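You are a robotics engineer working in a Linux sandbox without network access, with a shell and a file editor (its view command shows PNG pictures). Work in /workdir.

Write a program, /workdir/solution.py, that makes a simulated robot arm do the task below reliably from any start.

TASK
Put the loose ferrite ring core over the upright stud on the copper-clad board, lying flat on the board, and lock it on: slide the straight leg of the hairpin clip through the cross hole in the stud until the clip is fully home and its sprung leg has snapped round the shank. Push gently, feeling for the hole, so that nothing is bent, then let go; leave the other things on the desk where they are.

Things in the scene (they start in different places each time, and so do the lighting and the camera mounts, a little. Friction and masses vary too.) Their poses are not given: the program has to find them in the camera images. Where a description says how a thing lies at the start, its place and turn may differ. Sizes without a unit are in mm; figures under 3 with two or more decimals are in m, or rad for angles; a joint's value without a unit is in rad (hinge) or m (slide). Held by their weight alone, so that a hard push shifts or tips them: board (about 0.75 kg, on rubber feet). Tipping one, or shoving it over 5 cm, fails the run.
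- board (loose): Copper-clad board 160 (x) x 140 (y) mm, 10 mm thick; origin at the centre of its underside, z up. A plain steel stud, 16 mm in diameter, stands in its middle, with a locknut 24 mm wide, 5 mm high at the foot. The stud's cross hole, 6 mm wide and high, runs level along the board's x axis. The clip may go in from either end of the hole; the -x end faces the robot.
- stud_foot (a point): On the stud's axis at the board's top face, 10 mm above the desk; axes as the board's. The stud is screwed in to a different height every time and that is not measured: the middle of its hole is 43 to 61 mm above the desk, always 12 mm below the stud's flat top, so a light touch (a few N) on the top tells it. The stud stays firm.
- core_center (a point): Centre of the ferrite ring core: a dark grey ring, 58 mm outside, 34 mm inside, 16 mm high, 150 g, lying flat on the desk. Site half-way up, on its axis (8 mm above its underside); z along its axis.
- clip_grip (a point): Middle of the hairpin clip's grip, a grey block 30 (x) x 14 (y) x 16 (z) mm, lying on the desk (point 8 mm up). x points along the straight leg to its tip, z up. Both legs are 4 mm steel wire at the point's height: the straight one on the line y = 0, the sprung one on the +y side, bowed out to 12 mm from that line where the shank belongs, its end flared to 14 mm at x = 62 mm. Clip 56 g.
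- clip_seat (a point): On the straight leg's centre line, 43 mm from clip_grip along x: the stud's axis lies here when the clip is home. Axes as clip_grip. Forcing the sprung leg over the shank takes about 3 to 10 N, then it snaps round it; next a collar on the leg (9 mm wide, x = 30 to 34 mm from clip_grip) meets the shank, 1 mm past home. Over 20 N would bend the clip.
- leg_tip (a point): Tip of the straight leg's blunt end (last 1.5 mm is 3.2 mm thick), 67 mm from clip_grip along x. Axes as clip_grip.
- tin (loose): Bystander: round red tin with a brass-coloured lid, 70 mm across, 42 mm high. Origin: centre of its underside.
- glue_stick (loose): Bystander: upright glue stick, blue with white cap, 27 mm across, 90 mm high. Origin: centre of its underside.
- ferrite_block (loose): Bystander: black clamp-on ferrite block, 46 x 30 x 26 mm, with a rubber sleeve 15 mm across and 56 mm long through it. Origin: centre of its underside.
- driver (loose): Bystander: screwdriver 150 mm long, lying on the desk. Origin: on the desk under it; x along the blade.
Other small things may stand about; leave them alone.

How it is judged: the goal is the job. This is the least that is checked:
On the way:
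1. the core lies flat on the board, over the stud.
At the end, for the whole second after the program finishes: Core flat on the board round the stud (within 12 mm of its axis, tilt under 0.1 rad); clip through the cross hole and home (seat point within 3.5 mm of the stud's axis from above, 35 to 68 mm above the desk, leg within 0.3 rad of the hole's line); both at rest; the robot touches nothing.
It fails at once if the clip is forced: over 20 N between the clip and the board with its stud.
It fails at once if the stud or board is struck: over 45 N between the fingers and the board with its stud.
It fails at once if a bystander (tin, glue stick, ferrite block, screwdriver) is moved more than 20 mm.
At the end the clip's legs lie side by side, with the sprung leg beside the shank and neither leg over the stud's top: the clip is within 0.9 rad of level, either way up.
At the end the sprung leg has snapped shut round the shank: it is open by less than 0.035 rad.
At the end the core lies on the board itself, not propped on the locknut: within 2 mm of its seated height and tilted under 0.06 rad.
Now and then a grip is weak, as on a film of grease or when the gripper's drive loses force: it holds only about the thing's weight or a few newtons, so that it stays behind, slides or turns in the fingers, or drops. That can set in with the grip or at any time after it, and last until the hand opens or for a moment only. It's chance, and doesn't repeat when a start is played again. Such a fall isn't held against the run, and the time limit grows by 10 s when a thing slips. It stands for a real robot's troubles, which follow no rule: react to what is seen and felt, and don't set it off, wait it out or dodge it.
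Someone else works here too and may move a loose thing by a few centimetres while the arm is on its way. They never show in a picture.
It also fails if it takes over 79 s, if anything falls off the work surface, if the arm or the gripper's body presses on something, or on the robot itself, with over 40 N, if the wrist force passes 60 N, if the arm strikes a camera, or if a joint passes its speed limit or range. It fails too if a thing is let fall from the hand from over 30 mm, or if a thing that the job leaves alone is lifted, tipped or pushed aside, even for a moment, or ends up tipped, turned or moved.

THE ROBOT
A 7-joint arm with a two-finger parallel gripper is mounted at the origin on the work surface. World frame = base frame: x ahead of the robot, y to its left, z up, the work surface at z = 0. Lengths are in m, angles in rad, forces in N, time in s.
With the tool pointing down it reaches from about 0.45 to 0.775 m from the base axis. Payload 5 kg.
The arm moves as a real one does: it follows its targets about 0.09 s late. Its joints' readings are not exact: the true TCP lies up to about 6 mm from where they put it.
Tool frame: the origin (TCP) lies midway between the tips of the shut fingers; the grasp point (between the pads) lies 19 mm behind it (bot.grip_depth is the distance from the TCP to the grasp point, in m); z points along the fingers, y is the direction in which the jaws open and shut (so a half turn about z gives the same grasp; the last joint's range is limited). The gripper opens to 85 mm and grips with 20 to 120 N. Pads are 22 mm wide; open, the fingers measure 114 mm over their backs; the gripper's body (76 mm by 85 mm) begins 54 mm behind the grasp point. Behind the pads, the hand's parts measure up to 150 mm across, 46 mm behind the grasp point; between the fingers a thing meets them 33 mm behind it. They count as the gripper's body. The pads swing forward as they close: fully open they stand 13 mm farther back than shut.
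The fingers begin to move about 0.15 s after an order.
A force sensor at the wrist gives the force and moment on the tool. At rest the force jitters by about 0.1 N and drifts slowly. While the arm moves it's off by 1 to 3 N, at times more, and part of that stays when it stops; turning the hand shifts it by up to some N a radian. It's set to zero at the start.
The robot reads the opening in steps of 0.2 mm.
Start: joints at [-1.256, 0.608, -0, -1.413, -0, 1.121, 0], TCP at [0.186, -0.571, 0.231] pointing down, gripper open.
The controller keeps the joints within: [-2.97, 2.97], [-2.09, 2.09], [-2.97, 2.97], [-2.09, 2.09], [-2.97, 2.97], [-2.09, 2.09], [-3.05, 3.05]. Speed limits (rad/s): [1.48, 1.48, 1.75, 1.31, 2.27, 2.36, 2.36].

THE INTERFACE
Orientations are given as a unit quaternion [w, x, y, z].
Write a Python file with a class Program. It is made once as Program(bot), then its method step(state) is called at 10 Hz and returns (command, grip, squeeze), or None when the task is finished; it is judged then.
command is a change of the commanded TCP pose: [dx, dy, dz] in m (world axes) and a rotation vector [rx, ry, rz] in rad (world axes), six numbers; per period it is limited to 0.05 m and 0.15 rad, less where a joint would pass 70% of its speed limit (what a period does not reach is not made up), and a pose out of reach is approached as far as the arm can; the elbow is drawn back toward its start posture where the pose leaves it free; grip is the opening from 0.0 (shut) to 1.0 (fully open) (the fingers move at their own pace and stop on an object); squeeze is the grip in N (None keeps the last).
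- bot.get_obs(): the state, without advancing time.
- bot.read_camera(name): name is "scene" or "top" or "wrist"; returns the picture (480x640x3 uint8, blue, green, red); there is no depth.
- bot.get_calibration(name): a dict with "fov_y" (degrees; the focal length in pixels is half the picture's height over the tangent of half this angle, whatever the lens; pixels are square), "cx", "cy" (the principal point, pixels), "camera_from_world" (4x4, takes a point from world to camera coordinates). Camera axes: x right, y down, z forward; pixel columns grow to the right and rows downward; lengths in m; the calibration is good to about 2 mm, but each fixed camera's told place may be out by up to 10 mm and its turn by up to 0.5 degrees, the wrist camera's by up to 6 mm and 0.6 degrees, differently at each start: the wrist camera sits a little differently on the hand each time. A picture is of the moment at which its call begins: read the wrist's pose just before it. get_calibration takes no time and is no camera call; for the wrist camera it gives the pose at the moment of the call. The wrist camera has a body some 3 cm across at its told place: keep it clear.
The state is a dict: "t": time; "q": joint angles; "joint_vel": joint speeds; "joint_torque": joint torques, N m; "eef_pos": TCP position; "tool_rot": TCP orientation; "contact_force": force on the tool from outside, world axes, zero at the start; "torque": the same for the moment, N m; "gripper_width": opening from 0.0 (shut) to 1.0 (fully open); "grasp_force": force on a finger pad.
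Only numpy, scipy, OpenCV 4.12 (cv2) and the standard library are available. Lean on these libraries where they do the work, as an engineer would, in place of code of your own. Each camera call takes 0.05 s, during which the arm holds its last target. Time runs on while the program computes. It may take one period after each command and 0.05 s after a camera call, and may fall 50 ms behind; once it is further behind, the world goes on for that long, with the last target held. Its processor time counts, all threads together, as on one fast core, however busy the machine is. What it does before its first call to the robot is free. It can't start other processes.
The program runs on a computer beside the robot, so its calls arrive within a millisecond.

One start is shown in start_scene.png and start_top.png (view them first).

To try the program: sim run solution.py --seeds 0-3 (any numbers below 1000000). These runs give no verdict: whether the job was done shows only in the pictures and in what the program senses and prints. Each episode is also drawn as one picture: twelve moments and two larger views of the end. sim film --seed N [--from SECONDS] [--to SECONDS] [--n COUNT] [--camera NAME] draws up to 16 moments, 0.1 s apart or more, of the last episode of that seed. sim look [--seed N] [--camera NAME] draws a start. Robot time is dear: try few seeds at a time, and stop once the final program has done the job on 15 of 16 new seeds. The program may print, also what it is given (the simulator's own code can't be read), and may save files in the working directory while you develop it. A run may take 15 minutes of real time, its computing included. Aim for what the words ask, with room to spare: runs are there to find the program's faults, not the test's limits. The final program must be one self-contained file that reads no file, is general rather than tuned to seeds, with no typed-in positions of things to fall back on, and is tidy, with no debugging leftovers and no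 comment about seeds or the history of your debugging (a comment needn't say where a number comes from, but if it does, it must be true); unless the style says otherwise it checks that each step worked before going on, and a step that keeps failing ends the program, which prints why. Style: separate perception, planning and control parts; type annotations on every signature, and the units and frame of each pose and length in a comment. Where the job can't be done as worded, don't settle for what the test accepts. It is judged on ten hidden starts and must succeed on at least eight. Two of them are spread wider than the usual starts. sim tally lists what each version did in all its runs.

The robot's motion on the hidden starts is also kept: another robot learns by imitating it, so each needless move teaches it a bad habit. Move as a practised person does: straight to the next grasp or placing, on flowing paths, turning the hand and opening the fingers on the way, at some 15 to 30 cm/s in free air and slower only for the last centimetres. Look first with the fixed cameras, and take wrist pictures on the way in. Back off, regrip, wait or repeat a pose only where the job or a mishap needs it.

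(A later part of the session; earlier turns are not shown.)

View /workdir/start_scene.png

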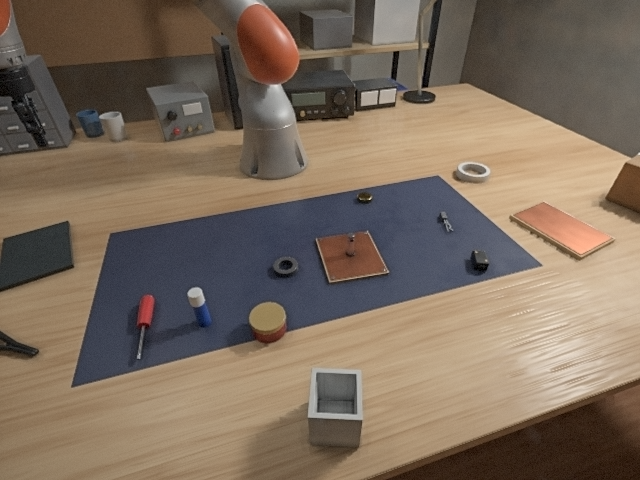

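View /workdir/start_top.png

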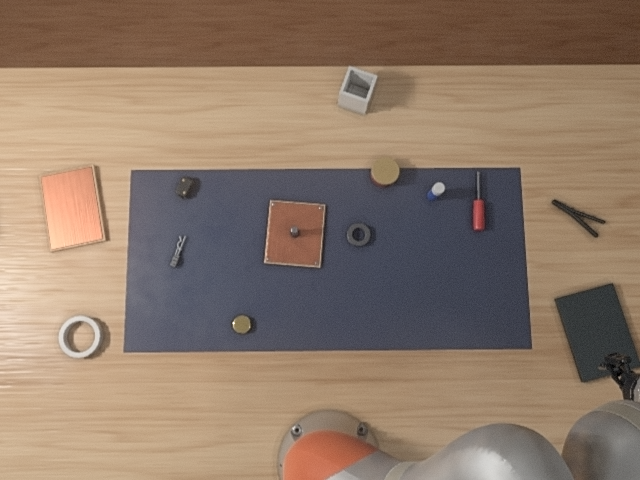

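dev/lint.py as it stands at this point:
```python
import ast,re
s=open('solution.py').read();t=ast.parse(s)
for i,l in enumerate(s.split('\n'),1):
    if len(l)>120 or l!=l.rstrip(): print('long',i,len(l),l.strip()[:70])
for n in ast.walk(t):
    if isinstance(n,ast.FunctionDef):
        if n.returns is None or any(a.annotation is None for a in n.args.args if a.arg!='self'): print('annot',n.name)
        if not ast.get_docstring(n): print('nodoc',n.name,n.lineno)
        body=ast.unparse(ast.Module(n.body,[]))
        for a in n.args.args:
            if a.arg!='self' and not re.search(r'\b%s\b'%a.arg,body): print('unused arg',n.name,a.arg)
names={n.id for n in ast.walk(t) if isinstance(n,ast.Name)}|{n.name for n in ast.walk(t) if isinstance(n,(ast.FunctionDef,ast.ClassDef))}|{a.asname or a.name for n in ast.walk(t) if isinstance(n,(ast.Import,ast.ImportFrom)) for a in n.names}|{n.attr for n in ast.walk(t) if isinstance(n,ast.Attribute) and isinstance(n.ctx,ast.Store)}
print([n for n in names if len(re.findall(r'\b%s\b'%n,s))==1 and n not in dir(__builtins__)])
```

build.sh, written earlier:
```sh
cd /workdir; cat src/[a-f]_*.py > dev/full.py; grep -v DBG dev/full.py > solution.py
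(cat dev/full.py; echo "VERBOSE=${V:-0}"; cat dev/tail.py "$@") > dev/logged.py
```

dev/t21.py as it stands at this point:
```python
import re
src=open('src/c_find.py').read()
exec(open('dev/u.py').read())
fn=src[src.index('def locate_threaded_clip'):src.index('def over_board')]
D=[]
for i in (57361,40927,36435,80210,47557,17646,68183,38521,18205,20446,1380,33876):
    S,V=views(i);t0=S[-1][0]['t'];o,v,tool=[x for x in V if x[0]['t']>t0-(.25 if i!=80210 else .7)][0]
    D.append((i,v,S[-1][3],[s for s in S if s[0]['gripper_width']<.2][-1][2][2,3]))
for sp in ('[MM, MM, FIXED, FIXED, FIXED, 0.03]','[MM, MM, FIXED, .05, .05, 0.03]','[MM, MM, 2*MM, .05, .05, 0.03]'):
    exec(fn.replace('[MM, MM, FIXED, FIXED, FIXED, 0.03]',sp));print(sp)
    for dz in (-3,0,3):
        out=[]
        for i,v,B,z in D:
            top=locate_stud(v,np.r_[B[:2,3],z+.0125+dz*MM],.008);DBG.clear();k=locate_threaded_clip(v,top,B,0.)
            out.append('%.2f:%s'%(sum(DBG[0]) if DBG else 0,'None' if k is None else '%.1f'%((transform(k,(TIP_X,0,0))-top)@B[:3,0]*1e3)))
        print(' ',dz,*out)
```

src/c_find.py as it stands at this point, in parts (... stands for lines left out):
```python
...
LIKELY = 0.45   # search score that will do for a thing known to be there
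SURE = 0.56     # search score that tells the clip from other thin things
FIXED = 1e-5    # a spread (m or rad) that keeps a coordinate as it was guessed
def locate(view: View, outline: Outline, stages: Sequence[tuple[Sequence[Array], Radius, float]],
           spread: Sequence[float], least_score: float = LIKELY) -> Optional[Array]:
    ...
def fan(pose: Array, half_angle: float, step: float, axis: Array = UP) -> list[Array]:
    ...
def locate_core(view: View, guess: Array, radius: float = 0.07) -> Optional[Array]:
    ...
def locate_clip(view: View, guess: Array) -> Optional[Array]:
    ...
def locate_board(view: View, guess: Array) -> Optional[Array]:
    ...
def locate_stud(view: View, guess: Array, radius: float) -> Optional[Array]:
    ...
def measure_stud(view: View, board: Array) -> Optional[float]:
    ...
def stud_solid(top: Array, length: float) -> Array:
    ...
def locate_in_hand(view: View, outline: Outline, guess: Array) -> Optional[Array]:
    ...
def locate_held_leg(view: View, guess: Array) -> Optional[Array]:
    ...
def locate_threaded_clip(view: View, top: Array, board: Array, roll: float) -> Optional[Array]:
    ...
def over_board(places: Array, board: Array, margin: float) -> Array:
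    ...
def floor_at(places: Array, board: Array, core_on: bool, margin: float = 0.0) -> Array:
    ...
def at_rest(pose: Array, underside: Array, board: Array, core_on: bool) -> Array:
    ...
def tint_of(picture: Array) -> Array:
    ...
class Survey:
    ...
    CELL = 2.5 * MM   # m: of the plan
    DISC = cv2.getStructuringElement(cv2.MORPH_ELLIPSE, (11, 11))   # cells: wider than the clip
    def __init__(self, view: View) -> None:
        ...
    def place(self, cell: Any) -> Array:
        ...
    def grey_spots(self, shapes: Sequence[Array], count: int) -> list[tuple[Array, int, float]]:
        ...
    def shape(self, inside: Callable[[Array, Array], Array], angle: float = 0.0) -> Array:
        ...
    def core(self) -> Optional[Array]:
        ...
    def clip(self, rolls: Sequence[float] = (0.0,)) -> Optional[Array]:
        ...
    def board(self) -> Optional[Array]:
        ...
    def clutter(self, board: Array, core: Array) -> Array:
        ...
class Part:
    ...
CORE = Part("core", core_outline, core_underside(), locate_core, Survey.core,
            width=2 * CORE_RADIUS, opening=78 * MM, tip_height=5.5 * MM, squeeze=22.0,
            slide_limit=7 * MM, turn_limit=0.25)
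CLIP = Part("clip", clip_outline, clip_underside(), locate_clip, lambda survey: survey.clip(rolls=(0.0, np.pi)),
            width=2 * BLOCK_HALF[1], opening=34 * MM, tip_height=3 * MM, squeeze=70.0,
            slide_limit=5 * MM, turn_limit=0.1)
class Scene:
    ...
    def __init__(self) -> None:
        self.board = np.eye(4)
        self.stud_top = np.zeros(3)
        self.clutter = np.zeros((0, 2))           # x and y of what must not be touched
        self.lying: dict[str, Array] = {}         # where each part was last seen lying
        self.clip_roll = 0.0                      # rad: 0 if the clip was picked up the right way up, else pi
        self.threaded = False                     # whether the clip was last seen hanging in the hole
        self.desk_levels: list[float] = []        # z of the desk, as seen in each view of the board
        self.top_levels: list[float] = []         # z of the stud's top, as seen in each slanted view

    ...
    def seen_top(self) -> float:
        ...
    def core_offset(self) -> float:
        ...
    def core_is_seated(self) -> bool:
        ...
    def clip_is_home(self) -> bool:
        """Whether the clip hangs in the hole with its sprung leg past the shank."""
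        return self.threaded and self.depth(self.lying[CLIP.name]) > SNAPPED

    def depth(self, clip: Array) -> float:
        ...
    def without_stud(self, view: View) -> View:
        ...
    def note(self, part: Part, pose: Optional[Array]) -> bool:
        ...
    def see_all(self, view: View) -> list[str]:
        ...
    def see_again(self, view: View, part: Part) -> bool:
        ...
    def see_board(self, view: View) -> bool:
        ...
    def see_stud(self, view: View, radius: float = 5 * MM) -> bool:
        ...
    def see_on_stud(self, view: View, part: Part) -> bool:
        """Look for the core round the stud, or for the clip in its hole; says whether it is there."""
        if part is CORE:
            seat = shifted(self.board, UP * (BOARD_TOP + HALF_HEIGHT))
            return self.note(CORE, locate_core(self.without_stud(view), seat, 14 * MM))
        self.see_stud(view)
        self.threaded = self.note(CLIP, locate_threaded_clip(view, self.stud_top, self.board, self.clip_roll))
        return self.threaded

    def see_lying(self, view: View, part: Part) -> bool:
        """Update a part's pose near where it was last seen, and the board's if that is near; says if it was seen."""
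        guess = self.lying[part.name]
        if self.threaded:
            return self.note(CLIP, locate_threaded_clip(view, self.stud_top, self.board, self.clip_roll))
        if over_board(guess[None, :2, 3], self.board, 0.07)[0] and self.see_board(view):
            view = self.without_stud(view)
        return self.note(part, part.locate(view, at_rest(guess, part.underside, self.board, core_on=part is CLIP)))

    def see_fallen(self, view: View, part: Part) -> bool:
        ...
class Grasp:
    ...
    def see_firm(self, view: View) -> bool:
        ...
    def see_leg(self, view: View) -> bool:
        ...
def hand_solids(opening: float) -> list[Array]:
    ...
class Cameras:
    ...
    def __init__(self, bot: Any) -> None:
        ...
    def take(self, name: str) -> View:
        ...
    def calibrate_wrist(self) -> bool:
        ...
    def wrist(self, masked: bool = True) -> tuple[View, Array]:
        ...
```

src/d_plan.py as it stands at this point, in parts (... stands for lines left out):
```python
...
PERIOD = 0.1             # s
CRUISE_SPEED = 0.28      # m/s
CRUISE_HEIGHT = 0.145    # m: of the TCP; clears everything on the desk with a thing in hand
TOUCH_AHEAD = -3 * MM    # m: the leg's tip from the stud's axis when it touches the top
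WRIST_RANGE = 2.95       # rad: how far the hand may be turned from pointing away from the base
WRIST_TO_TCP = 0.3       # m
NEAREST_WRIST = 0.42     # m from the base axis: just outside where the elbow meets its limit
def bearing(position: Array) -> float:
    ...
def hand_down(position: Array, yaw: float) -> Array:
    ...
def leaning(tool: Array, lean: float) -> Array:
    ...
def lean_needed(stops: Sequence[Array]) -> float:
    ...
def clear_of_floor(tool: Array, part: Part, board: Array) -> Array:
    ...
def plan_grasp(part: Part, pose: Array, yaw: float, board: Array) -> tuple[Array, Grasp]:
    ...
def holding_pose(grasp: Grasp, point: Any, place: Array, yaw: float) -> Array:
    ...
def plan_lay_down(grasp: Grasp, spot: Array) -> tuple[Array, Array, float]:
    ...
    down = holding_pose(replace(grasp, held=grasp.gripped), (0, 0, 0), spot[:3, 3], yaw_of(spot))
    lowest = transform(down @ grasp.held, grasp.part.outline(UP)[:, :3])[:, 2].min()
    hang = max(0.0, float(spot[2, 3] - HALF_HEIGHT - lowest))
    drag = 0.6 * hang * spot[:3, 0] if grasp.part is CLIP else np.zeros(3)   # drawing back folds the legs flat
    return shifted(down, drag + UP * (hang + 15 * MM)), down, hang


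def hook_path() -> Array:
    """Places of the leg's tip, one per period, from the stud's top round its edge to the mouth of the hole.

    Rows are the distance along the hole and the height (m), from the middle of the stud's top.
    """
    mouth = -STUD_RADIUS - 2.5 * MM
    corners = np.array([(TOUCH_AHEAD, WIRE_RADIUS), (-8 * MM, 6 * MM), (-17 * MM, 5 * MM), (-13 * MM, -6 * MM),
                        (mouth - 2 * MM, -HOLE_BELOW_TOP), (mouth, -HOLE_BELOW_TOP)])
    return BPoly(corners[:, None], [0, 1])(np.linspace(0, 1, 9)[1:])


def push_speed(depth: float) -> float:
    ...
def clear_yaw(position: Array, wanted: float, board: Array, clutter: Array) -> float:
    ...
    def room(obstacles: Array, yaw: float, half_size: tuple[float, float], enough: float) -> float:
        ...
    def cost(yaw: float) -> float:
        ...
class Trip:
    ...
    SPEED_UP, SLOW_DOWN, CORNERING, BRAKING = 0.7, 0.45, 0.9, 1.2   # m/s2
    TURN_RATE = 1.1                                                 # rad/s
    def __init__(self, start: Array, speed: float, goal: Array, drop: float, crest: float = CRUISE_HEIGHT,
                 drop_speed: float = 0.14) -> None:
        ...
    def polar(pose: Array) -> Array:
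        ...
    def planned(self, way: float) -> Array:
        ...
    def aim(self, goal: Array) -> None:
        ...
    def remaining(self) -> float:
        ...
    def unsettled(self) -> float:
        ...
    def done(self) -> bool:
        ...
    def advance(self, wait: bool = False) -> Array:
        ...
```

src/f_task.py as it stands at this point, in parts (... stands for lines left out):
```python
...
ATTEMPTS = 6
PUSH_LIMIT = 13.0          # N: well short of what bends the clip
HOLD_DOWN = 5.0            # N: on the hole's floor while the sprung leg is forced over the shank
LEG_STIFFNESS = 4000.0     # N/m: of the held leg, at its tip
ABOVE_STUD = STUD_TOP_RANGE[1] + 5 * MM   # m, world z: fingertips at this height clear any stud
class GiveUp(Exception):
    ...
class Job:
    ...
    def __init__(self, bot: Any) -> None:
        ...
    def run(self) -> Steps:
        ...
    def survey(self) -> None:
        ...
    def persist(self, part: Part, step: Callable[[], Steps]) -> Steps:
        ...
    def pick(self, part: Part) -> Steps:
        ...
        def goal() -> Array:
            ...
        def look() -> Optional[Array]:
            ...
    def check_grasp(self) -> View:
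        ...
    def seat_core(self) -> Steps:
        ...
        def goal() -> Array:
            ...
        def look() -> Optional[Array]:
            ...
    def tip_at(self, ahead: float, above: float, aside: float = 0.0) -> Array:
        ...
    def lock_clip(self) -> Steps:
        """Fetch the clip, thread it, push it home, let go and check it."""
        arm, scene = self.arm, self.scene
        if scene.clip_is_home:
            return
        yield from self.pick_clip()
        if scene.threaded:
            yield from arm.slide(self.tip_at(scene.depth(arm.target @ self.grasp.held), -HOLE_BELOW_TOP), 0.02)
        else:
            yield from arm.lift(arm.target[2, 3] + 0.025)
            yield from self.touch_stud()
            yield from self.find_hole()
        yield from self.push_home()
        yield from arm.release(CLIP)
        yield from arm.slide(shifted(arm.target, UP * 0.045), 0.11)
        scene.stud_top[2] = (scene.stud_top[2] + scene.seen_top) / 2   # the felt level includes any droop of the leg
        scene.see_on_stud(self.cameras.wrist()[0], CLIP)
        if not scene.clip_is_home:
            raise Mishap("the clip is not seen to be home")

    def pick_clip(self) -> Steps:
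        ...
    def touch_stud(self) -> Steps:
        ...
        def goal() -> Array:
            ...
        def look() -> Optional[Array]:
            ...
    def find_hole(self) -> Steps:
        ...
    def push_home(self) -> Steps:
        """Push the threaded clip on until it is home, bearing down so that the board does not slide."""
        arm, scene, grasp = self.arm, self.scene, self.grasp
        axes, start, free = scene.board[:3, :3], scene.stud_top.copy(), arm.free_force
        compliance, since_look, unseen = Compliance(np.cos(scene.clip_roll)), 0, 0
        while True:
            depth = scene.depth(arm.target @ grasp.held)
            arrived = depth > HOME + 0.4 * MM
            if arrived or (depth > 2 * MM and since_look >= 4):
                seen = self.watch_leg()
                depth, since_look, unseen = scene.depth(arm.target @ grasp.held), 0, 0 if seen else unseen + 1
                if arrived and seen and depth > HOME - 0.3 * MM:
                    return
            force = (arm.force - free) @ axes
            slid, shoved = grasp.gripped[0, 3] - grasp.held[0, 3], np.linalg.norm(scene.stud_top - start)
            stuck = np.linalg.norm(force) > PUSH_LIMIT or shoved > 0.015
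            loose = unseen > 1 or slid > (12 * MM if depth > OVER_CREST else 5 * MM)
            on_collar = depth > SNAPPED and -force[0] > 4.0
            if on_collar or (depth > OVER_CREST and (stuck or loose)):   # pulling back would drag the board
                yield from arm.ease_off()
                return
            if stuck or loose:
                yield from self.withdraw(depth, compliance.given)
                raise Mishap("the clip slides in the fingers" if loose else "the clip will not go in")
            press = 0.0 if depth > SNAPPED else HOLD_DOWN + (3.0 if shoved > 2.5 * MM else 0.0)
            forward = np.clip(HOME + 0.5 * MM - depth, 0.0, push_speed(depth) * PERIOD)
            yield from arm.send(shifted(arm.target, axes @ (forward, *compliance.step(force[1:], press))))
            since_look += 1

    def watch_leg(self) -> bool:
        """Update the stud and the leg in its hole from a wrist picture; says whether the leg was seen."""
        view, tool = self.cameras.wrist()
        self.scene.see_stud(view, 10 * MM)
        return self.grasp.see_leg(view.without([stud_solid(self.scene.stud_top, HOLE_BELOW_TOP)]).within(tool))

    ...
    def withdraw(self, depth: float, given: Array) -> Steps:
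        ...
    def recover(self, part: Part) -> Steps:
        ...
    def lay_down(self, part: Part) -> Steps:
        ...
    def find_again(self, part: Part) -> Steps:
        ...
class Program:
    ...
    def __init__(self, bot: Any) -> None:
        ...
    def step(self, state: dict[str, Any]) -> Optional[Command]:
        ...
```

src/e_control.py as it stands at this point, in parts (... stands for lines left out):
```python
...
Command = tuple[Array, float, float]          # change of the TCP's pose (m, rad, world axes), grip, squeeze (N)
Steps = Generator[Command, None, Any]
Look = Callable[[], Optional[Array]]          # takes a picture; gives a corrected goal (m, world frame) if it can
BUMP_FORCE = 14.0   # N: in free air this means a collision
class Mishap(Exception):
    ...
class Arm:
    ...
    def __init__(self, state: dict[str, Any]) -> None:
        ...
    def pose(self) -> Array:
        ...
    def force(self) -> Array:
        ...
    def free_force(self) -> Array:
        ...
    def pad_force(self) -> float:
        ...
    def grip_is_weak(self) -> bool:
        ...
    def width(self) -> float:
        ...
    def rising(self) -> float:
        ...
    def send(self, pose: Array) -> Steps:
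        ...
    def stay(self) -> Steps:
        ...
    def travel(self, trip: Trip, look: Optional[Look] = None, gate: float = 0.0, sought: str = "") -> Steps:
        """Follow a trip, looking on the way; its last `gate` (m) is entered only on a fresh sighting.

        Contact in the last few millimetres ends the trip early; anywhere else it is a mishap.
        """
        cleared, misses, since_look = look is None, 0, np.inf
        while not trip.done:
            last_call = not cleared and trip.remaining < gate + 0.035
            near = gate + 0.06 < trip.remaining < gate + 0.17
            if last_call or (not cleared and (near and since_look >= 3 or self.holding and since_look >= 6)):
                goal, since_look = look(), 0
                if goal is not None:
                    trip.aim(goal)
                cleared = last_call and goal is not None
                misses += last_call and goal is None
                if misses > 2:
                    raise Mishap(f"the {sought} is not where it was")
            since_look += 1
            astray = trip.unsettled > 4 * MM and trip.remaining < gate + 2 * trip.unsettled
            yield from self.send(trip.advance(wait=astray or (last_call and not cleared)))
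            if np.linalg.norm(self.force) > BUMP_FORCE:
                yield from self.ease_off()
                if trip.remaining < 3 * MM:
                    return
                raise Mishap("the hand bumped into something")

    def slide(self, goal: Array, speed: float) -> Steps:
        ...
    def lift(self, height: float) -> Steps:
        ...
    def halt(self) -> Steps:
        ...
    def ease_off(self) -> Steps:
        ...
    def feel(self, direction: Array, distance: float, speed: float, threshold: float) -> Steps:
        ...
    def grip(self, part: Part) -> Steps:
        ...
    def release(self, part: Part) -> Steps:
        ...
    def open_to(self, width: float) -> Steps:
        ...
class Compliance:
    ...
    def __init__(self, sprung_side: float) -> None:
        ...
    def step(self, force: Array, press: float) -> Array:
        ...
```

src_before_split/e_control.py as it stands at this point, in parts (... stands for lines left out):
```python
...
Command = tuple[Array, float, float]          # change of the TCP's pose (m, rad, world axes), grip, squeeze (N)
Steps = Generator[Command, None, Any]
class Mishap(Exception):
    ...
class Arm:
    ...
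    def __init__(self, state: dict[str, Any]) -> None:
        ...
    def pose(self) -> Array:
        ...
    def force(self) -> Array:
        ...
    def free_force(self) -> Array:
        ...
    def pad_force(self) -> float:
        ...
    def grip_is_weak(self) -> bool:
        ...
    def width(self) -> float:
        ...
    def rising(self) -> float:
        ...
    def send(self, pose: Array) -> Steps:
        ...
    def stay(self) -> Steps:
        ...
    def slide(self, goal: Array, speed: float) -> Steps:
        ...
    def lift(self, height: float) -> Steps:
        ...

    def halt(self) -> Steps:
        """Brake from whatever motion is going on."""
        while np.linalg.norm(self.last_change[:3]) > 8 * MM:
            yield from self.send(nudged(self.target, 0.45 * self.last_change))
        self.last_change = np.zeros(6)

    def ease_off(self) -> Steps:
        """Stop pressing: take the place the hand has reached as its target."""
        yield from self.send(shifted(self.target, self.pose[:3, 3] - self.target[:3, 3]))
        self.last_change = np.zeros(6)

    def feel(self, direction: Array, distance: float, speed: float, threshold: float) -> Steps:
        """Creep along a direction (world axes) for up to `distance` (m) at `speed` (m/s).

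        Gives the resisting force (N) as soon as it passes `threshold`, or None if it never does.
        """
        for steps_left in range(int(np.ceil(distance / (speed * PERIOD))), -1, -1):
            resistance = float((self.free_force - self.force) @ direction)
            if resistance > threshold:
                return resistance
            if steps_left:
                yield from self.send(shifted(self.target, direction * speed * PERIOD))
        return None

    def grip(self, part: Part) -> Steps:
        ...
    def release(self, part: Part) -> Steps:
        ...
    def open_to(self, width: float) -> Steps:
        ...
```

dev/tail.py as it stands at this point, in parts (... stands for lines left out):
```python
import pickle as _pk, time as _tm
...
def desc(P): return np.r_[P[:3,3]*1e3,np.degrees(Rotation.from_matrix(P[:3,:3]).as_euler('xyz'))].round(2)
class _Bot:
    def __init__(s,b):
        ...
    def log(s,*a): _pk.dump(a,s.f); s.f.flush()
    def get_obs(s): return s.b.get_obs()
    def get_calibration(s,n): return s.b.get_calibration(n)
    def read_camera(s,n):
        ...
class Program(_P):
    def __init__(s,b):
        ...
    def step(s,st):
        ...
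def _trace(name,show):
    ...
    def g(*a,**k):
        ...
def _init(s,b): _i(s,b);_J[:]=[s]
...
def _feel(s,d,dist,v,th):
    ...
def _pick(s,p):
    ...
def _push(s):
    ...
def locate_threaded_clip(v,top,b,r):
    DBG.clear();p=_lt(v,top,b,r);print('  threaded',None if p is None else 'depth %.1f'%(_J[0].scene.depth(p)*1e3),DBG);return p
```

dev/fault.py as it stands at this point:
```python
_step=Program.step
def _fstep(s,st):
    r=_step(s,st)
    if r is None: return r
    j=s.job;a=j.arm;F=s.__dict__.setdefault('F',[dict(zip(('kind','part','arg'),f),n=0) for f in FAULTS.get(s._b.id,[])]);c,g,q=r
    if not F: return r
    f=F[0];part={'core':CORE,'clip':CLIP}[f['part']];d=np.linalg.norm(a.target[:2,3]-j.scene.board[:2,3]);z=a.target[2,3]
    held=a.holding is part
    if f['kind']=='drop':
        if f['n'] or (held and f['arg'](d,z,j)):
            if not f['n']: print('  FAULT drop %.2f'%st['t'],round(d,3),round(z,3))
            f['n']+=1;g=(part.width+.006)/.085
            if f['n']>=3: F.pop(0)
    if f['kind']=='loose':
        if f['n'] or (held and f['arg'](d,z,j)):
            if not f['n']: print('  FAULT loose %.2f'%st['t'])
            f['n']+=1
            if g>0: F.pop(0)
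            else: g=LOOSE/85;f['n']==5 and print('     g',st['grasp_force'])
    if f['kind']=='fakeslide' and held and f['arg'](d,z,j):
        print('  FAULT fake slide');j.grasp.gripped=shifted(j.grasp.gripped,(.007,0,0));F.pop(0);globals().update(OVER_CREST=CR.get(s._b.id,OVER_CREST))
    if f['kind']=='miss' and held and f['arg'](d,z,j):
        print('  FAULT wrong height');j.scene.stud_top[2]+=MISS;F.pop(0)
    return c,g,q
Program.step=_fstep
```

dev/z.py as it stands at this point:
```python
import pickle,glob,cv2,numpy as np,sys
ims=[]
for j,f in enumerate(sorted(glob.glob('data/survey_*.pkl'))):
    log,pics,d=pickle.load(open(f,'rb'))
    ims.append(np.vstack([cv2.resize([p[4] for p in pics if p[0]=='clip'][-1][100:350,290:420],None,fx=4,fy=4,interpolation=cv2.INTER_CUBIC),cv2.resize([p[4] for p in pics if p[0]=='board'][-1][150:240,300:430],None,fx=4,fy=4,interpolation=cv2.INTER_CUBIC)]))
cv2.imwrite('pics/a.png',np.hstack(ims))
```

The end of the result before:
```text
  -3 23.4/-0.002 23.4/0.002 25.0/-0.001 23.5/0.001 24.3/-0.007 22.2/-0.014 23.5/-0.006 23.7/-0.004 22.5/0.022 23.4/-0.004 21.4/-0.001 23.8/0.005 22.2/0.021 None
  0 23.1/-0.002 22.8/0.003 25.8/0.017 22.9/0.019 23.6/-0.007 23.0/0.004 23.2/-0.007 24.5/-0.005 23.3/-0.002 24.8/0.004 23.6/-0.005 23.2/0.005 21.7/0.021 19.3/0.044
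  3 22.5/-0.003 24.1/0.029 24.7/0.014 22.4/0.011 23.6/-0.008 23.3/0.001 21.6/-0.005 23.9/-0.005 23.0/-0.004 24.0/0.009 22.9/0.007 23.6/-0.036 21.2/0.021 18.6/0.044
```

```bash
cd /workdir && python3 - <<'E'
exec(open('dev/ed.py').read())
sub('src/c_find.py',
('''        self.desk_levels: list[float] = []  ''','''        self.spring = 0.0                         # rad: how far its sprung leg then stood open
        self.desk_levels: list[float] = []  '''),
('''        """Whether the clip hangs in the hole with its sprung leg past the shank."""
        return self.threaded and self.depth(self.lying[CLIP.name]) > SNAPPED''','''        """Whether the clip hangs in the hole with its sprung leg shut round the shank."""
        return self.threaded and self.depth(self.lying[CLIP.name]) > SNAPPED and self.spring < 0.032'''),
('''        return self.threaded

''','''        if self.threaded:
            self.spring = measure_spring(view.without([stud_solid(self.stud_top, 10 * MM)]), self.lying[CLIP.name])
        return self.threaded

'''))
sub('src/d_plan.py',('def hook_path(','''def unsagged(tool: Array, stud_top: Array, board: Array) -> Array:
    """A TCP pose that grips a clip hanging in the hole, turned about the hole to level it (all m, world frame)."""
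    hole = make_pose(stud_top - HOLE_BELOW_TOP * UP)
    return turned(hole, 0.1, board[:3, 1]) @ np.linalg.inv(hole) @ tool


def hook_path('''))
sub('src/f_task.py',
('arm.slide(self.tip_at(scene.depth(arm.target @ self.grasp.held), -HOLE_BELOW_TOP), 0.02)','arm.slide(unsagged(arm.target, scene.stud_top, scene.board), 0.02)'),
('''                if arrived and seen and depth > HOME - 0.3 * MM:
                    return
''','''                if arrived and seen and depth > HOME - 1.5 * MM:
                    break
'''),
('arrived = depth > HOME + 0.4 * MM','arrived = depth > HOME - 0.6 * MM'),
('''            on_collar = depth > SNAPPED and -force[0] > 4.0
            if on_collar or (depth > OVER_CREST and (stuck or loose)):   # pulling back would drag the board
                yield from arm.ease_off()
                return
''','''            if depth > SNAPPED and -force[0] > 4.0:   # already on the collar
                break
            if depth > OVER_CREST and (stuck or loose):   # pulling back would drag the board
                yield from arm.ease_off()
                return
'''),
('''            forward = np.clip(HOME + 0.5 * MM - depth, 0.0, push_speed(depth) * PERIOD)
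''','''            forward = np.clip(HOME - depth, 0.0, push_speed(depth) * PERIOD)
'''),
('''            since_look += 1

    def watch_leg''','''            since_look += 1
        yield from arm.feel(axes[:, 0], 3.5 * MM, push_speed(HOME), 2.5)   # until the collar meets the shank
        yield from arm.send(shifted(arm.target, (arm.pose[:3, 3] - arm.target[:3, 3]) @ axes[:, 0] * axes[:, 0]
                                    - 0.6 * MM * axes[:, 0]))

    def watch_leg'''))
s=open('src/f_task.py').read()
a=s.index("        yield from arm.send(shifted(arm.target, (arm.pose");b=s.index('    def watch_leg')
s=s[:a]+'''        yield from arm.ease_off(-0.6 * MM * axes[:, 0])

'''+s[b:]
open('src/f_task.py','w').write(s)
sub('src/e_control.py',('''    def ease_off(self) -> Steps:
        """Stop pressing: take the place the hand has reached as its target."""
        yield from self.send(shifted(self.target, self.pose[:3, 3] - self.target[:3, 3]))''','''    def ease_off(self, retreat: Any = 0.0) -> Steps:
        """Stop pressing: take the place the hand has reached, shifted by `retreat` (m, world axes), as its target."""
        yield from self.send(shifted(self.target, self.pose[:3, 3] + retreat - self.target[:3, 3]))'''))
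sub('dev/tail.py',("'depth %.1f'%(_J[0].scene.depth(p)*1e3),DBG)","'depth %.1f spring %.3f'%(_J[0].scene.depth(p)*1e3,measure_spring(v.without([stud_solid(top,.01)]),p)),DBG)"))
sub('dev/fault.py',("    if f['kind']=='miss'","""    if f['kind']=='letgo' and held and f['arg'](d,z,j):
        print('  FAULT let go early');globals().update(PUSH_LIMIT=0.);F[0]=dict(kind='restore',part='clip')
    if f['kind']=='restore' and not held: globals().update(PUSH_LIMIT=13.);F.pop(0)
    if f['kind']=='miss'"""))
E
cat > dev/f1.py <<'E'
LOOSE=13.905;MISS=.004;CR={}
FAULTS={17646:[('drop','clip',lambda d,z,j:d<.048 and z<j.scene.stud_top[2]-.004)],
 47557:[('letgo','clip',lambda d,z,j:d<.0505 and z<j.scene.stud_top[2]-.004)]}
E
V=0 sh dev/build.sh dev/fault.py dev/f1.py; python3 dev/lint.py | grep -v nodoc; sim run dev/logged.py --seeds 3,8,14
```

```text
unused arg pads_outline eye
unused arg stud_outline eye
unused arg board_outline eye
unused arg copper_outline eye
['annotations', 'Program']
seed 3: ran (20.32 s, 0.12 s of it while the program computed)
  peaks (forces smoothed over 0.04 s; joint_speed as a share of its limit): {'wrist_N': 10.27, 'joint_speed': 0.36}; upsets: ['core was moved 25 mm at 1.6 s']
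  printed:
    id 61609
      3.77 picked core [ 501.  -199.1    7.9   -0.     0.     0. ] desk 0.0 [] depth -3.6 lean 0.00
      7.52 feel [-0. -0. -1.] went 3.6 of 6.5 5.8
      10.62 picked clip [500.6 239.7   8.3  -0.   -0.   -2.3] desk 2.8 [2.9 2.8 3.  0.2 0.7] depth -0.1 lean 0.00
      14.12 feel [-0. -0. -1.] went 9.2 of 10.5 3.2
      15.82 feel [ 1.    0.07 -0.  ] went 5.8 of 6.0 None
      18.07 feel [ 1.    0.07 -0.  ] went 0.6 of 3.5 3.7
      18.17 push: F min [-4.92 -0.37  0.14] max [-0.04  2.57  7.06] stud moved [-0.74  0.24 -0.  ] depth 25.5 held [   0.32    0.02   -0.14 -180.      0.      0.06] top 57.0 57.9
      threaded depth 22.8 spring -0.007 [(0.66, 0.88)]
    Done: the core is 0.7 mm off centre, the clip 1.2 mm from home.
seed 8: ran (34.37 s, 0.12 s of it while the program computed)
  peaks (forces smoothed over 0.04 s; joint_speed as a share of its limit): {'wrist_N': 14.72, 'joint_speed': 0.37}; upsets: ['core was moved 16 mm at 2.3 s']
  printed:
    id 47557
      4.07 picked core [ 477.6 -109.6    6.4   -0.    -0.     0. ] desk 0.0 [] depth -3.6 lean 0.00
      7.57 feel [-0. -0. -1.] went 3.5 of 6.5 14.4
      11.27 picked clip [361.2 400.1   8.   -0.   -0.    0.7] desk -0.5 [-0.4 -0.6 -1.   1. ] depth -1.1 lean 0.00
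      15.22 feel [-0. -0. -1.] went 8.5 of 10.5 3.6
      16.92 feel [ 0.97  0.25 -0.  ] went 5.8 of 6.0 None
      FAULT let go early
    19.2 s: the clip will not go in
      22.02 feel [ 0.  0. -1.] went 9.7 of 10.5 None
      24.42 picked clip [362.5 400.9   8.6   0.   -0.   -1.4] desk -0.6 [-0.4 -0.6 -1.   1.  -0.  -0.7 -1.1] depth -1.1 lean 0.00
      28.17 feel [-0. -0. -1.] went 7.2 of 10.5 1.9
      29.87 feel [ 0.97  0.25 -0.  ] went 5.8 of 6.0 None
      32.12 feel [ 0.97  0.25 -0.  ] went 0.7 of 3.5 3.9
      32.22 push: F min [-5.12 -0.12  0.11] max [0.12 3.02 6.62] stud moved [-0.38  0.65 -0.  ] depth 25.3 held [   0.19    0.14   -1.11 -180.      0.      0.21] top 71.3 70.5
      threaded depth 23.2 spring -0.007 [(0.64, 0.91)]
    Done: the core is 0.3 mm off centre, the clip 0.8 mm from home.
seed 14: ran (22.61 s, 0.31 s of it while the program computed)
  peaks (forces smoothed over 0.04 s; joint_speed as a share of its limit): {'wrist_N': 16.07, 'joint_speed': 0.32}
  printed:
    id 17646
      6.46 picked core [438.4 387.2   7.7  -0.    0.    0. ] desk 0.0 [] depth -3.6 lean 0.00
      10.51 feel [-0. -0. -1.] went 3.9 of 6.5 16.1
      13.51 picked clip [572.6 -97.6  10.1  -0.    0.    6.2] desk 0.5 [-1.1 -0.7  0.4  0.5  0.9  3.1  1.7] depth -1.1 lean 0.00
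      16.51 feel [-0. -0. -1.] went 6.5 of 10.5 1.9
      18.21 feel [0.95 0.31 0.  ] went 5.8 of 6.0 None
      FAULT drop 19.51 0.048 0.054
      20.36 push: F min [-4.95 -0.39 -0.11] max [0.78 2.67 7.25] stud moved [ 0.19 -0.01 -0.  ] depth 23.5 held [   0.22    0.05   -1.1  -180.      0.     -0.19] top 68.5 67.0
      threaded depth 21.1 spring 0.027 [(0.67, 0.89)]
    Done: the core is 0.7 mm off centre, the clip 2.9 mm from home.
seed 3 drawn, picture: /workdir/pics/film_81_3.png
seed 8 drawn, picture: /workdir/pics/film_81_8.png
seed 14 drawn, picture: /workdir/pics/film_81_14.png
3 run
```

```bash
cd /workdir && python3 - <<'E'
exec(open('dev/ed.py').read())
sub('src/f_task.py',
('''            if depth > SNAPPED and -force[0] > 4.0:   # already on the collar
                break
            if depth > OVER_CREST and (stuck or loose):   # pulling back would drag the board
                yield from arm.ease_off()
                return
''','''            if depth > OVER_CREST and stuck:   # from here, pulling back would drag the board
                yield from arm.ease_off()
                return
            if depth > OVER_CREST and loose or depth > SNAPPED and -force[0] > 4.0:
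                break
'''),
('''        yield from arm.feel(axes[:, 0], 3.5 * MM, push_speed(HOME), 2.5)   # until the collar meets the shank
''','''        yield from arm.feel(axes[:, 0], HOME + 3.5 * MM - depth, push_speed(HOME), 2.5)   # until the collar meets
'''))
sub('src/e_control.py',('int(np.ceil(distance / (speed * PERIOD)))','max(0, int(np.ceil(distance / (speed * PERIOD))))'))
E
cat > dev/f1.py <<'E'
LOOSE=13.905;MISS=.004;CR={}
FAULTS={17646:[('drop','clip',lambda d,z,j:d<.048 and z<j.scene.stud_top[2]-.004)],
 47557:[('letgo','clip',lambda d,z,j:j.scene.depth(j.arm.target@j.grasp.held)>.0165 and d<.06 and z<j.scene.stud_top[2]-.004)]}
E
V=0 sh dev/build.sh dev/fault.py dev/f1.py; python3 dev/lint.py | grep long; sim run dev/logged.py --seeds 8,14
```

```text
seed 8: ran (23.66 s, 0.16 s of it while the program computed)
  peaks (forces smoothed over 0.04 s; joint_speed as a share of its limit): {'wrist_N': 14.68, 'joint_speed': 0.46}; upsets: ['core was moved 16 mm at 2.3 s']
  printed:
    id 47557
      4.06 picked core [ 477.7 -109.6    6.5   -0.    -0.    -0. ] desk 0.0 [] depth -3.6 lean 0.00
      7.56 feel [-0. -0. -1.] went 3.5 of 6.5 14.7
      11.26 picked clip [361.3 400.1   8.2  -0.    0.    0.7] desk -0.5 [-0.2 -0.7 -0.8  1. ] depth -1.1 lean 0.00
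      15.11 feel [-0. -0. -1.] went 7.9 of 10.5 1.7
      16.81 feel [ 0.97  0.25 -0.  ] went 5.8 of 6.0 None
      FAULT let go early
      18.36 push: F min [-4.59 -0.16 -0.03] max [2.38 2.58 6.65] stud moved [ 0.11  0.31 -0.  ] depth 17.3 held [  -0.19    0.02   -1.1  -180.      0.      0.28] top 70.9 70.9
      threaded depth 18.9 spring 0.028 [(0.66, 0.85)]
    19.1 s: the clip is not seen to be home
      threaded depth 19.0 spring 0.039 [(0.7, 0.95)]
      threaded depth 19.0 spring 0.040 [(0.7, 0.97)]
      20.46 picked clip [501.8  94.7  52.7  -6.2 -11.5  16.6] desk -0.4 [-0.2 -0.7 -0.8  1.  -0.  -0.4 -1.  -0.3] depth -1.1 lean 0.00
      21.41 feel [ 0.97  0.24 -0.  ] went 0.9 of 3.3 4.2
      21.51 push: F min [-5.68 -2.47  0.91] max [ 0.01 -0.5   6.53] stud moved [ 0.58  0.25 -0.  ] depth 25.0 held [   0.73    0.31   -1.1  -180.      0.      0.03] top 70.9 70.9
      threaded depth 23.7 spring -0.008 [(0.68, 0.76)]
    Done: the core is 0.2 mm off centre, the clip 0.3 mm from home.
seed 14: ran (23.19 s, 0.39 s of it while the program computed)
  peaks (forces smoothed over 0.04 s; joint_speed as a share of its limit): {'wrist_N': 16.11, 'joint_speed': 0.32}
  printed:
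    id 17646
      6.49 picked core [438.4 387.2   7.7  -0.    0.    0. ] desk 0.0 [] depth -3.6 lean 0.00
      10.54 feel [-0. -0. -1.] went 3.9 of 6.5 16.1
      13.54 picked clip [572.6 -97.6  10.1  -0.    0.    6.2] desk 0.5 [-1.1 -0.7  0.4  0.5  1.   3.2  1.8] depth -1.1 lean 0.00
      16.54 feel [-0. -0. -1.] went 6.4 of 10.5 2.9
      18.24 feel [0.95 0.31 0.  ] went 5.8 of 6.0 None
      FAULT drop 19.54 0.048 0.054
      20.79 feel [0.95 0.31 0.  ] went 3.2 of 3.5 None
      20.89 push: F min [-5.03 -0.1  -0.15] max [0.36 2.74 7.22] stud moved [-0.21  0.15 -0.  ] depth 27.3 held [   0.34    0.11   -1.1  -180.      0.     -0.28] top 68.4 66.6
      threaded depth 24.0 spring 0.007 [(0.64, 0.93)]
    Done: the core is 0.7 mm off centre, the clip 0.0 mm from home.
seed 8 drawn, picture: /workdir/pics/film_83_8.png
seed 14 drawn, picture: /workdir/pics/film_83_14.png
2 run
```

```bash
cd /workdir && sh dev/build.sh && md5sum solution.py && grep -n -i -E "seed|debug|DBG|TODO" solution.py; sed -n '/def push_home/,/def watch_leg/p' solution.py; sim run solution.py --seeds 300-303
```

```text
2fa37ec4decec678f3db702e9e82c9c4  solution.py
    def push_home(self) -> Steps:
        """Push the threaded clip on until it is home, bearing down so that the board does not slide."""
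        arm, scene, grasp = self.arm, self.scene, self.grasp
        axes, start, free = scene.board[:3, :3], scene.stud_top.copy(), arm.free_force
        compliance, since_look, unseen = Compliance(np.cos(scene.clip_roll)), 0, 0
        while True:
            depth = scene.depth(arm.target @ grasp.held)
            arrived = depth > HOME - 0.6 * MM
            if arrived or (depth > 2 * MM and since_look >= 4):
                seen = self.watch_leg()
                depth, since_look, unseen = scene.depth(arm.target @ grasp.held), 0, 0 if seen else unseen + 1
                if arrived and seen and depth > HOME - 1.5 * MM:
                    break
            force = (arm.force - free) @ axes
            slid, shoved = grasp.gripped[0, 3] - grasp.held[0, 3], np.linalg.norm(scene.stud_top - start)
            stuck = np.linalg.norm(force) > PUSH_LIMIT or shoved > 0.015
            loose = unseen > 1 or slid > (12 * MM if depth > OVER_CREST else 5 * MM)
            if depth > OVER_CREST and stuck:   # from here, pulling back would drag the board
                yield from arm.ease_off()
                return
            if depth > OVER_CREST and loose or depth > SNAPPED and -force[0] > 4.0:
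                break
            if stuck or loose:
                yield from self.withdraw(depth, compliance.given)
                raise Mishap("the clip slides in the fingers" if loose else "the clip will not go in")
            press = 0.0 if depth > SNAPPED else HOLD_DOWN + (3.0 if shoved > 2.5 * MM else 0.0)
            forward = np.clip(HOME - depth, 0.0, push_speed(depth) * PERIOD)
            yield from arm.send(shifted(arm.target, axes @ (forward, *compliance.step(force[1:], press))))
            since_look += 1
        yield from arm.feel(axes[:, 0], HOME + 3.5 * MM - depth, push_speed(HOME), 2.5)   # until the collar meets
        yield from arm.ease_off(-0.6 * MM * axes[:, 0])

    def watch_leg(self) -> bool:
seed 300: ran (21.35 s, 0.3 s of it while the program computed)
  peaks (forces smoothed over 0.04 s; joint_speed as a share of its limit): {'wrist_N': 17.16, 'joint_speed': 0.37}; upsets: ['core was moved 15 mm at 2.3 s']
  printed:
    Done: the core is 0.8 mm off centre, the clip 0.4 mm from home.
seed 301: ran (20.75 s, 0.3 s of it while the program computed)
  peaks (forces smoothed over 0.04 s; joint_speed as a share of its limit): {'wrist_N': 15.78, 'joint_speed': 0.33}; upsets: ['core was moved 23 mm at 1.8 s']
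  printed:
    Done: the core is 0.6 mm off centre, the clip 0.2 mm from home.
seed 302: ran (24.39 s, 0.34 s of it while the program computed)
  peaks (forces smoothed over 0.04 s; joint_speed as a share of its limit): {'wrist_N': 14.23, 'joint_speed': 0.33}; upsets: ['core was moved 35 mm at 4.3 s']
  printed:
    Done: the core is 1.2 mm off centre, the clip 1.2 mm from home.
seed 303: ran (21.93 s, 0.13 s of it while the program computed)
  peaks (forces smoothed over 0.04 s; joint_speed as a share of its limit): {'wrist_N': 13.55, 'joint_speed': 0.36}
  printed:
    Done: the core is 1.0 mm off centre, the clip 1.1 mm from home.
seed 300 drawn, picture: /workdir/pics/film_87_300.png
seed 301 drawn, picture: /workdir/pics/film_87_301.png
seed 302 drawn, picture: /workdir/pics/film_87_302.png
seed 303 drawn, picture: /workdir/pics/film_87_303.png
4 run
```

```bash
cd /workdir && sim run solution.py --seeds 304-307
```

```text
seed 304: ran (22.55 s, 0.15 s of it while the program computed)
  peaks (forces smoothed over 0.04 s; joint_speed as a share of its limit): {'wrist_N': 14.7, 'joint_speed': 0.36}
  printed:
    Done: the core is 0.4 mm off centre, the clip 0.8 mm from home.
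seed 305: ran (20.99 s, 0.19 s of it while the program computed)
  peaks (forces smoothed over 0.04 s; joint_speed as a share of its limit): {'wrist_N': 14.75, 'joint_speed': 0.35}; upsets: ['core was moved 32 mm at 2.3 s']
  printed:
    Done: the core is 0.2 mm off centre, the clip 0.8 mm from home.
seed 306: ran (20.78 s, 0.18 s of it while the program computed)
  peaks (forces smoothed over 0.04 s; joint_speed as a share of its limit): {'wrist_N': 14.23, 'joint_speed': 0.41}; upsets: ['core was moved 31 mm at 1.9 s']
  printed:
    Done: the core is 1.1 mm off centre, the clip 0.4 mm from home.
seed 307: ran (21.12 s, 0.17 s of it while the program computed)
  peaks (forces smoothed over 0.04 s; joint_speed as a share of its limit): {'wrist_N': 14.05, 'joint_speed': 0.39}
  printed:
    Done: the core is 0.3 mm off centre, the clip 0.7 mm from home.
seed 304 drawn, picture: /workdir/pics/film_91_304.png
seed 305 drawn, picture: /workdir/pics/film_91_305.png
seed 306 drawn, picture: /workdir/pics/film_91_306.png
seed 307 drawn, picture: /workdir/pics/film_91_307.png
4 run
```

```bash
cd /workdir && sim run solution.py --seeds 308-311
```

```text
seed 308: ran (21.47 s, 0.12 s of it while the program computed)
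  peaks (forces smoothed over 0.04 s; joint_speed as a share of its limit): {'wrist_N': 15.17, 'joint_speed': 0.42}; upsets: ['core was moved 21 mm at 3.4 s']
  printed:
    Done: the core is 0.8 mm off centre, the clip 0.1 mm from home.
seed 309: ran (29.57 s, 0.17 s of it while the program computed)
  peaks (forces smoothed over 0.04 s; joint_speed as a share of its limit): {'wrist_N': 27.53, 'joint_speed': 0.57}
  printed:
    15.5 s: the clip has slid or turned in the fingers
    Done: the core is 1.2 mm off centre, the clip 0.2 mm from home.
seed 310: ran (20.2 s, 0.3 s of it while the program computed)
  peaks (forces smoothed over 0.04 s; joint_speed as a share of its limit): {'wrist_N': 14.32, 'joint_speed': 0.35}
  printed:
    Done: the core is 1.7 mm off centre, the clip 0.3 mm from home.
seed 311: ran (20.39 s, 0.34 s of it while the program computed)
  peaks (forces smoothed over 0.04 s; joint_speed as a share of its limit): {'wrist_N': 12.82, 'joint_speed': 0.36}
  printed:
    Done: the core is 0.9 mm off centre, the clip 0.0 mm from home.
seed 308 drawn, picture: /workdir/pics/film_95_308.png
seed 309 drawn, picture: /workdir/pics/film_95_309.png
seed 310 drawn, picture: /workdir/pics/film_95_310.png
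seed 311 drawn, picture: /workdir/pics/film_95_311.png
4 run
```

```bash
cd /workdir && sim run solution.py --seeds 312-315; sim film --seed 309 --from 13.5 --to 20 --n 16 --camera wrist
```

```text
seed 312: ran (33.91 s, 0.31 s of it while the program computed)
  peaks (forces smoothed over 0.04 s; joint_speed as a share of its limit): {'wrist_N': 15.9, 'joint_speed': 0.46}; upsets: ['core was moved 31 mm at 4.1 s']
  printed:
    14.3 s: the grip on the clip is too weak to push it in
    19.7 s: the grip on the clip is too weak to push it in
    Done: the core is 1.3 mm off centre, the clip 1.0 mm from home.
seed 313: ran (20.78 s, 0.18 s of it while the program computed)
  peaks (forces smoothed over 0.04 s; joint_speed as a share of its limit): {'wrist_N': 14.71, 'joint_speed': 0.32}; upsets: ['core was moved 16 mm at 1.5 s']
  printed:
    Done: the core is 0.8 mm off centre, the clip 1.5 mm from home.
seed 314: ran (21.17 s, 0.17 s of it while the program computed)
  peaks (forces smoothed over 0.04 s; joint_speed as a share of its limit): {'wrist_N': 15.09, 'joint_speed': 0.59}; upsets: ['core was moved 18 mm at 2.1 s']
  printed:
    Done: the core is 0.3 mm off centre, the clip 0.3 mm from home.
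seed 315: ran (23.47 s, 0.23 s of it while the program computed)
  peaks (forces smoothed over 0.04 s; joint_speed as a share of its limit): {'wrist_N': 8.18, 'joint_speed': 0.39}
  printed:
    Done: the core is 2.5 mm off centre, the clip 0.3 mm from home.
seed 312 drawn, picture: /workdir/pics/film_99_312.png
seed 313 drawn, picture: /workdir/pics/film_99_313.png
seed 314 drawn, picture: /workdir/pics/film_99_314.png
seed 315 drawn, picture: /workdir/pics/film_99_315.png
4 run
picture: /workdir/pics/part_4_309.png
```

```bash
cd /workdir && python3 - <<'E'
import cv2,glob,numpy as np
ims=[]
for s in range(300,316):
    im=cv2.imread(glob.glob(f'pics/film_*_{s}.png')[0])[675+100:675+300,240:400];x=cv2.resize(im,None,fx=2,fy=2,interpolation=cv2.INTER_CUBIC);cv2.putText(x,str(s),(5,22),0,.8,(0,255,0),2);ims.append(x)
cv2.imwrite('pics/a.png',np.vstack([np.hstack(ims[i:i+4]) for i in range(0,16,4)]))
E
sim tally | tail -4; md5sum solution.py
```

View /workdir/pics/a.png

View /workdir/pics/part_4_309.png

```text
version 17, dev/logged.py: 3 runs, on seeds 8,14-15; peak wrist force 20 N, highest fall 86 mm, largest shift of a thing to be left alone 0 mm
version 18, dev/logged.py: 3 runs, on seeds 3,8,14; peak wrist force 16 N, highest fall 2 mm, largest shift of a thing to be left alone 0 mm
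version 19, dev/logged.py: 2 runs, on seeds 8,14; peak wrist force 16 N, highest fall 2 mm, largest shift of a thing to be left alone 0 mm
version 20, solution.py as it stands: 16 runs, on seeds 300-315; peak wrist force 28 N, highest fall 3 mm, largest shift of a thing to be left alone 0 mm
2fa37ec4decec678f3db702e9e82c9c4  solution.py
```

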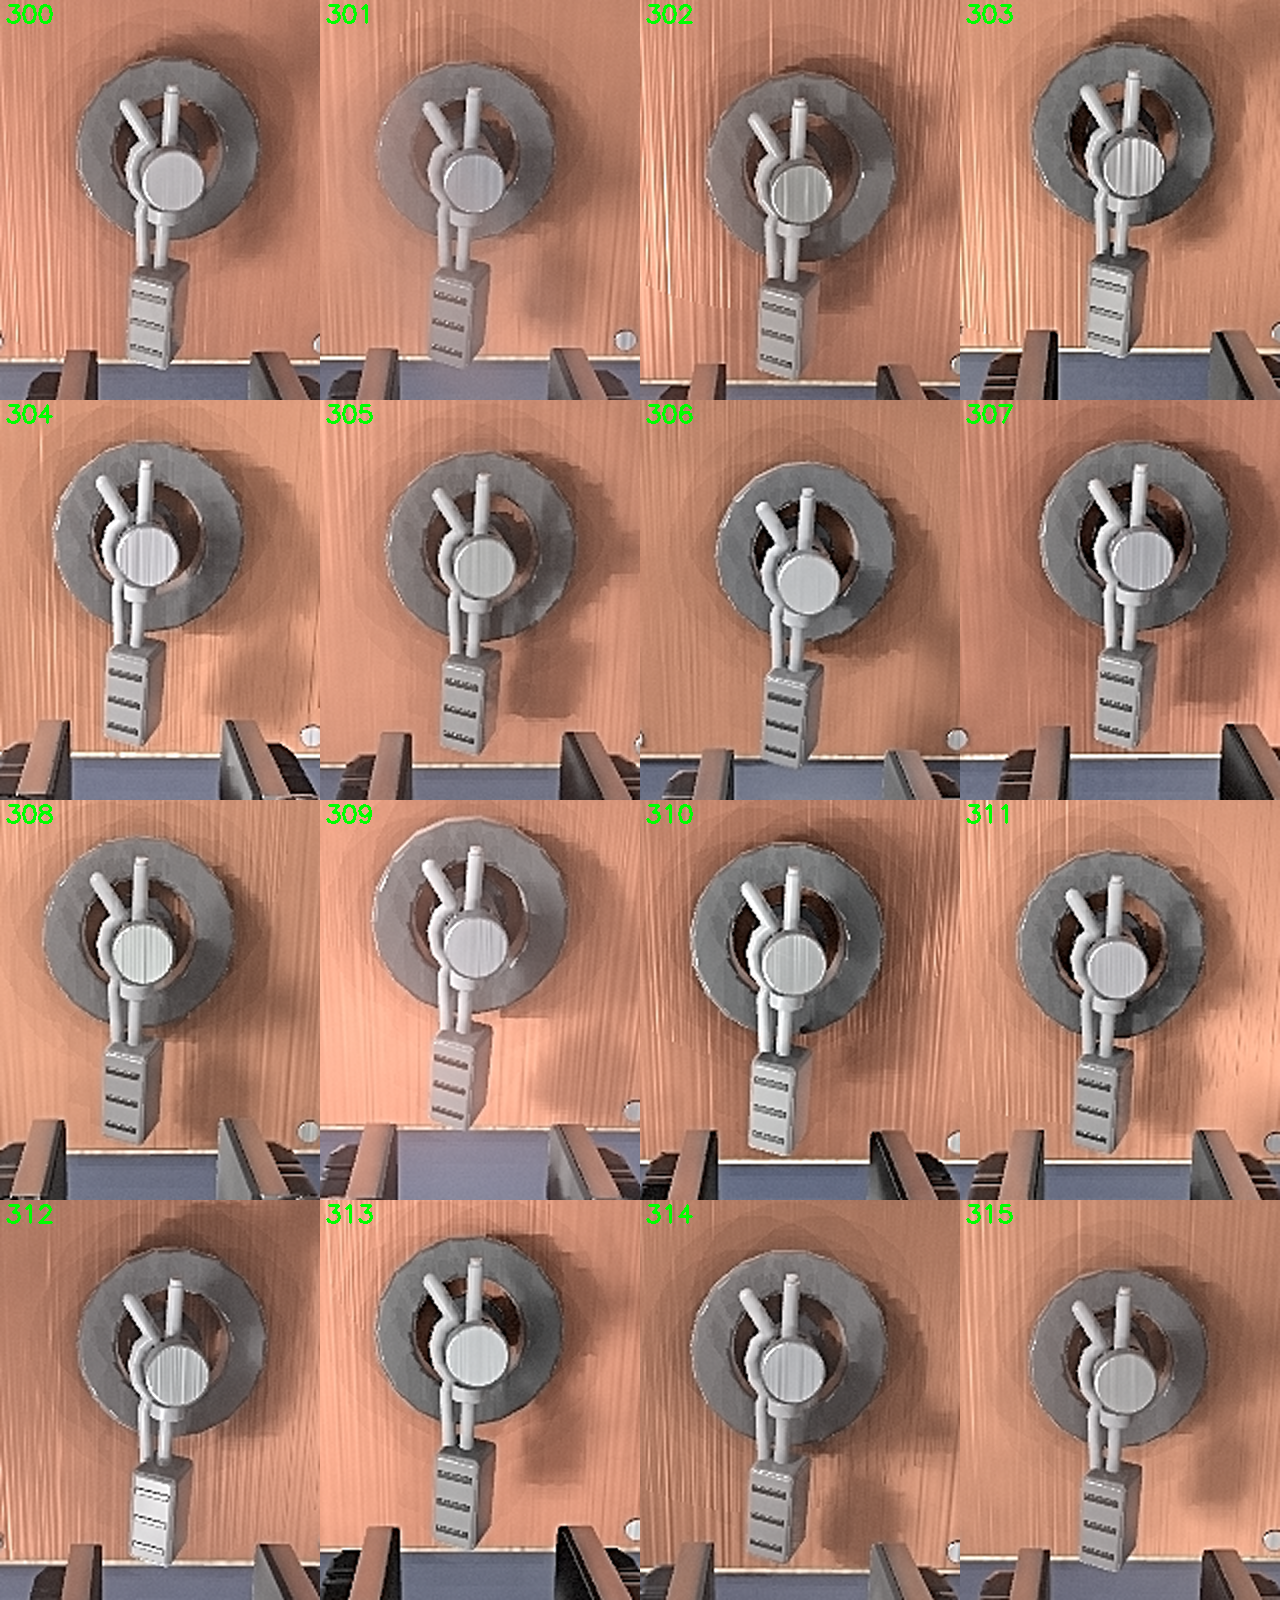

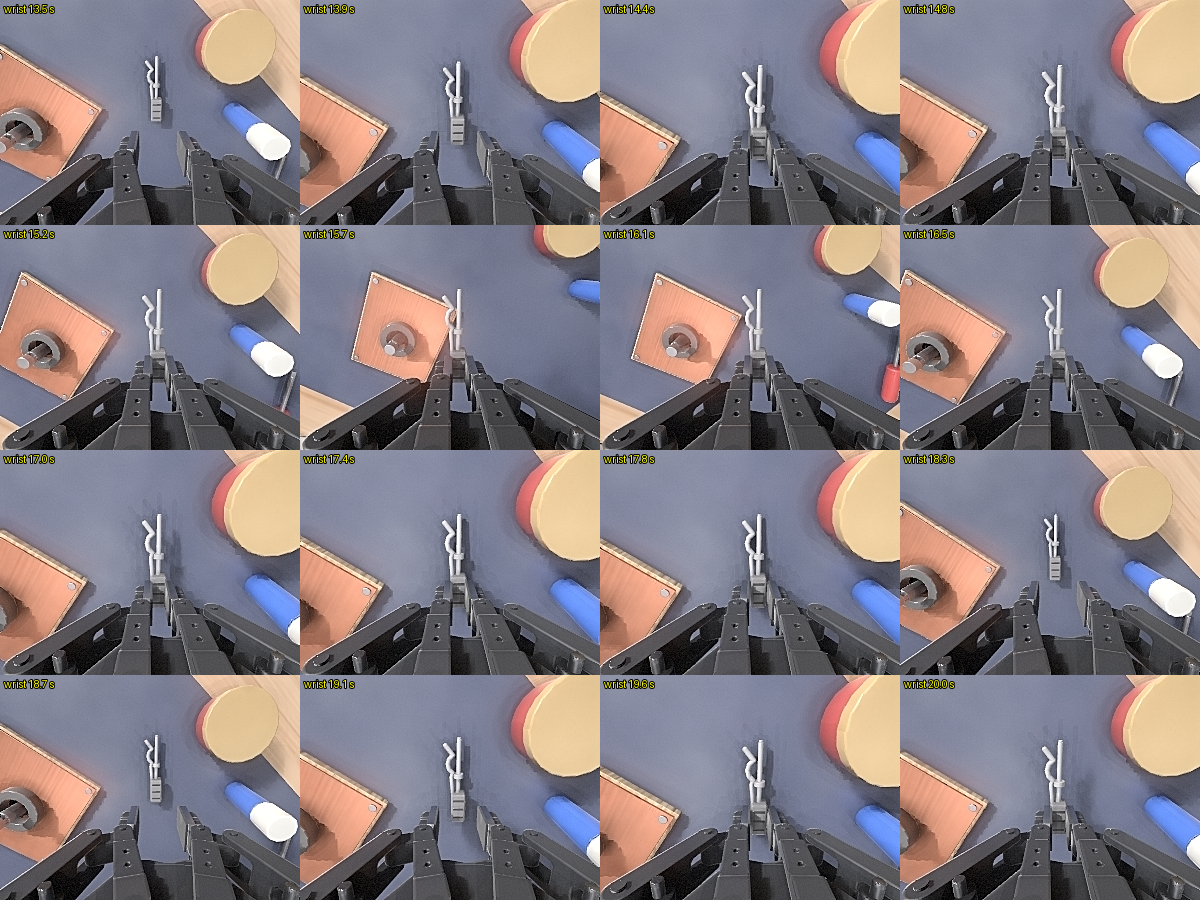

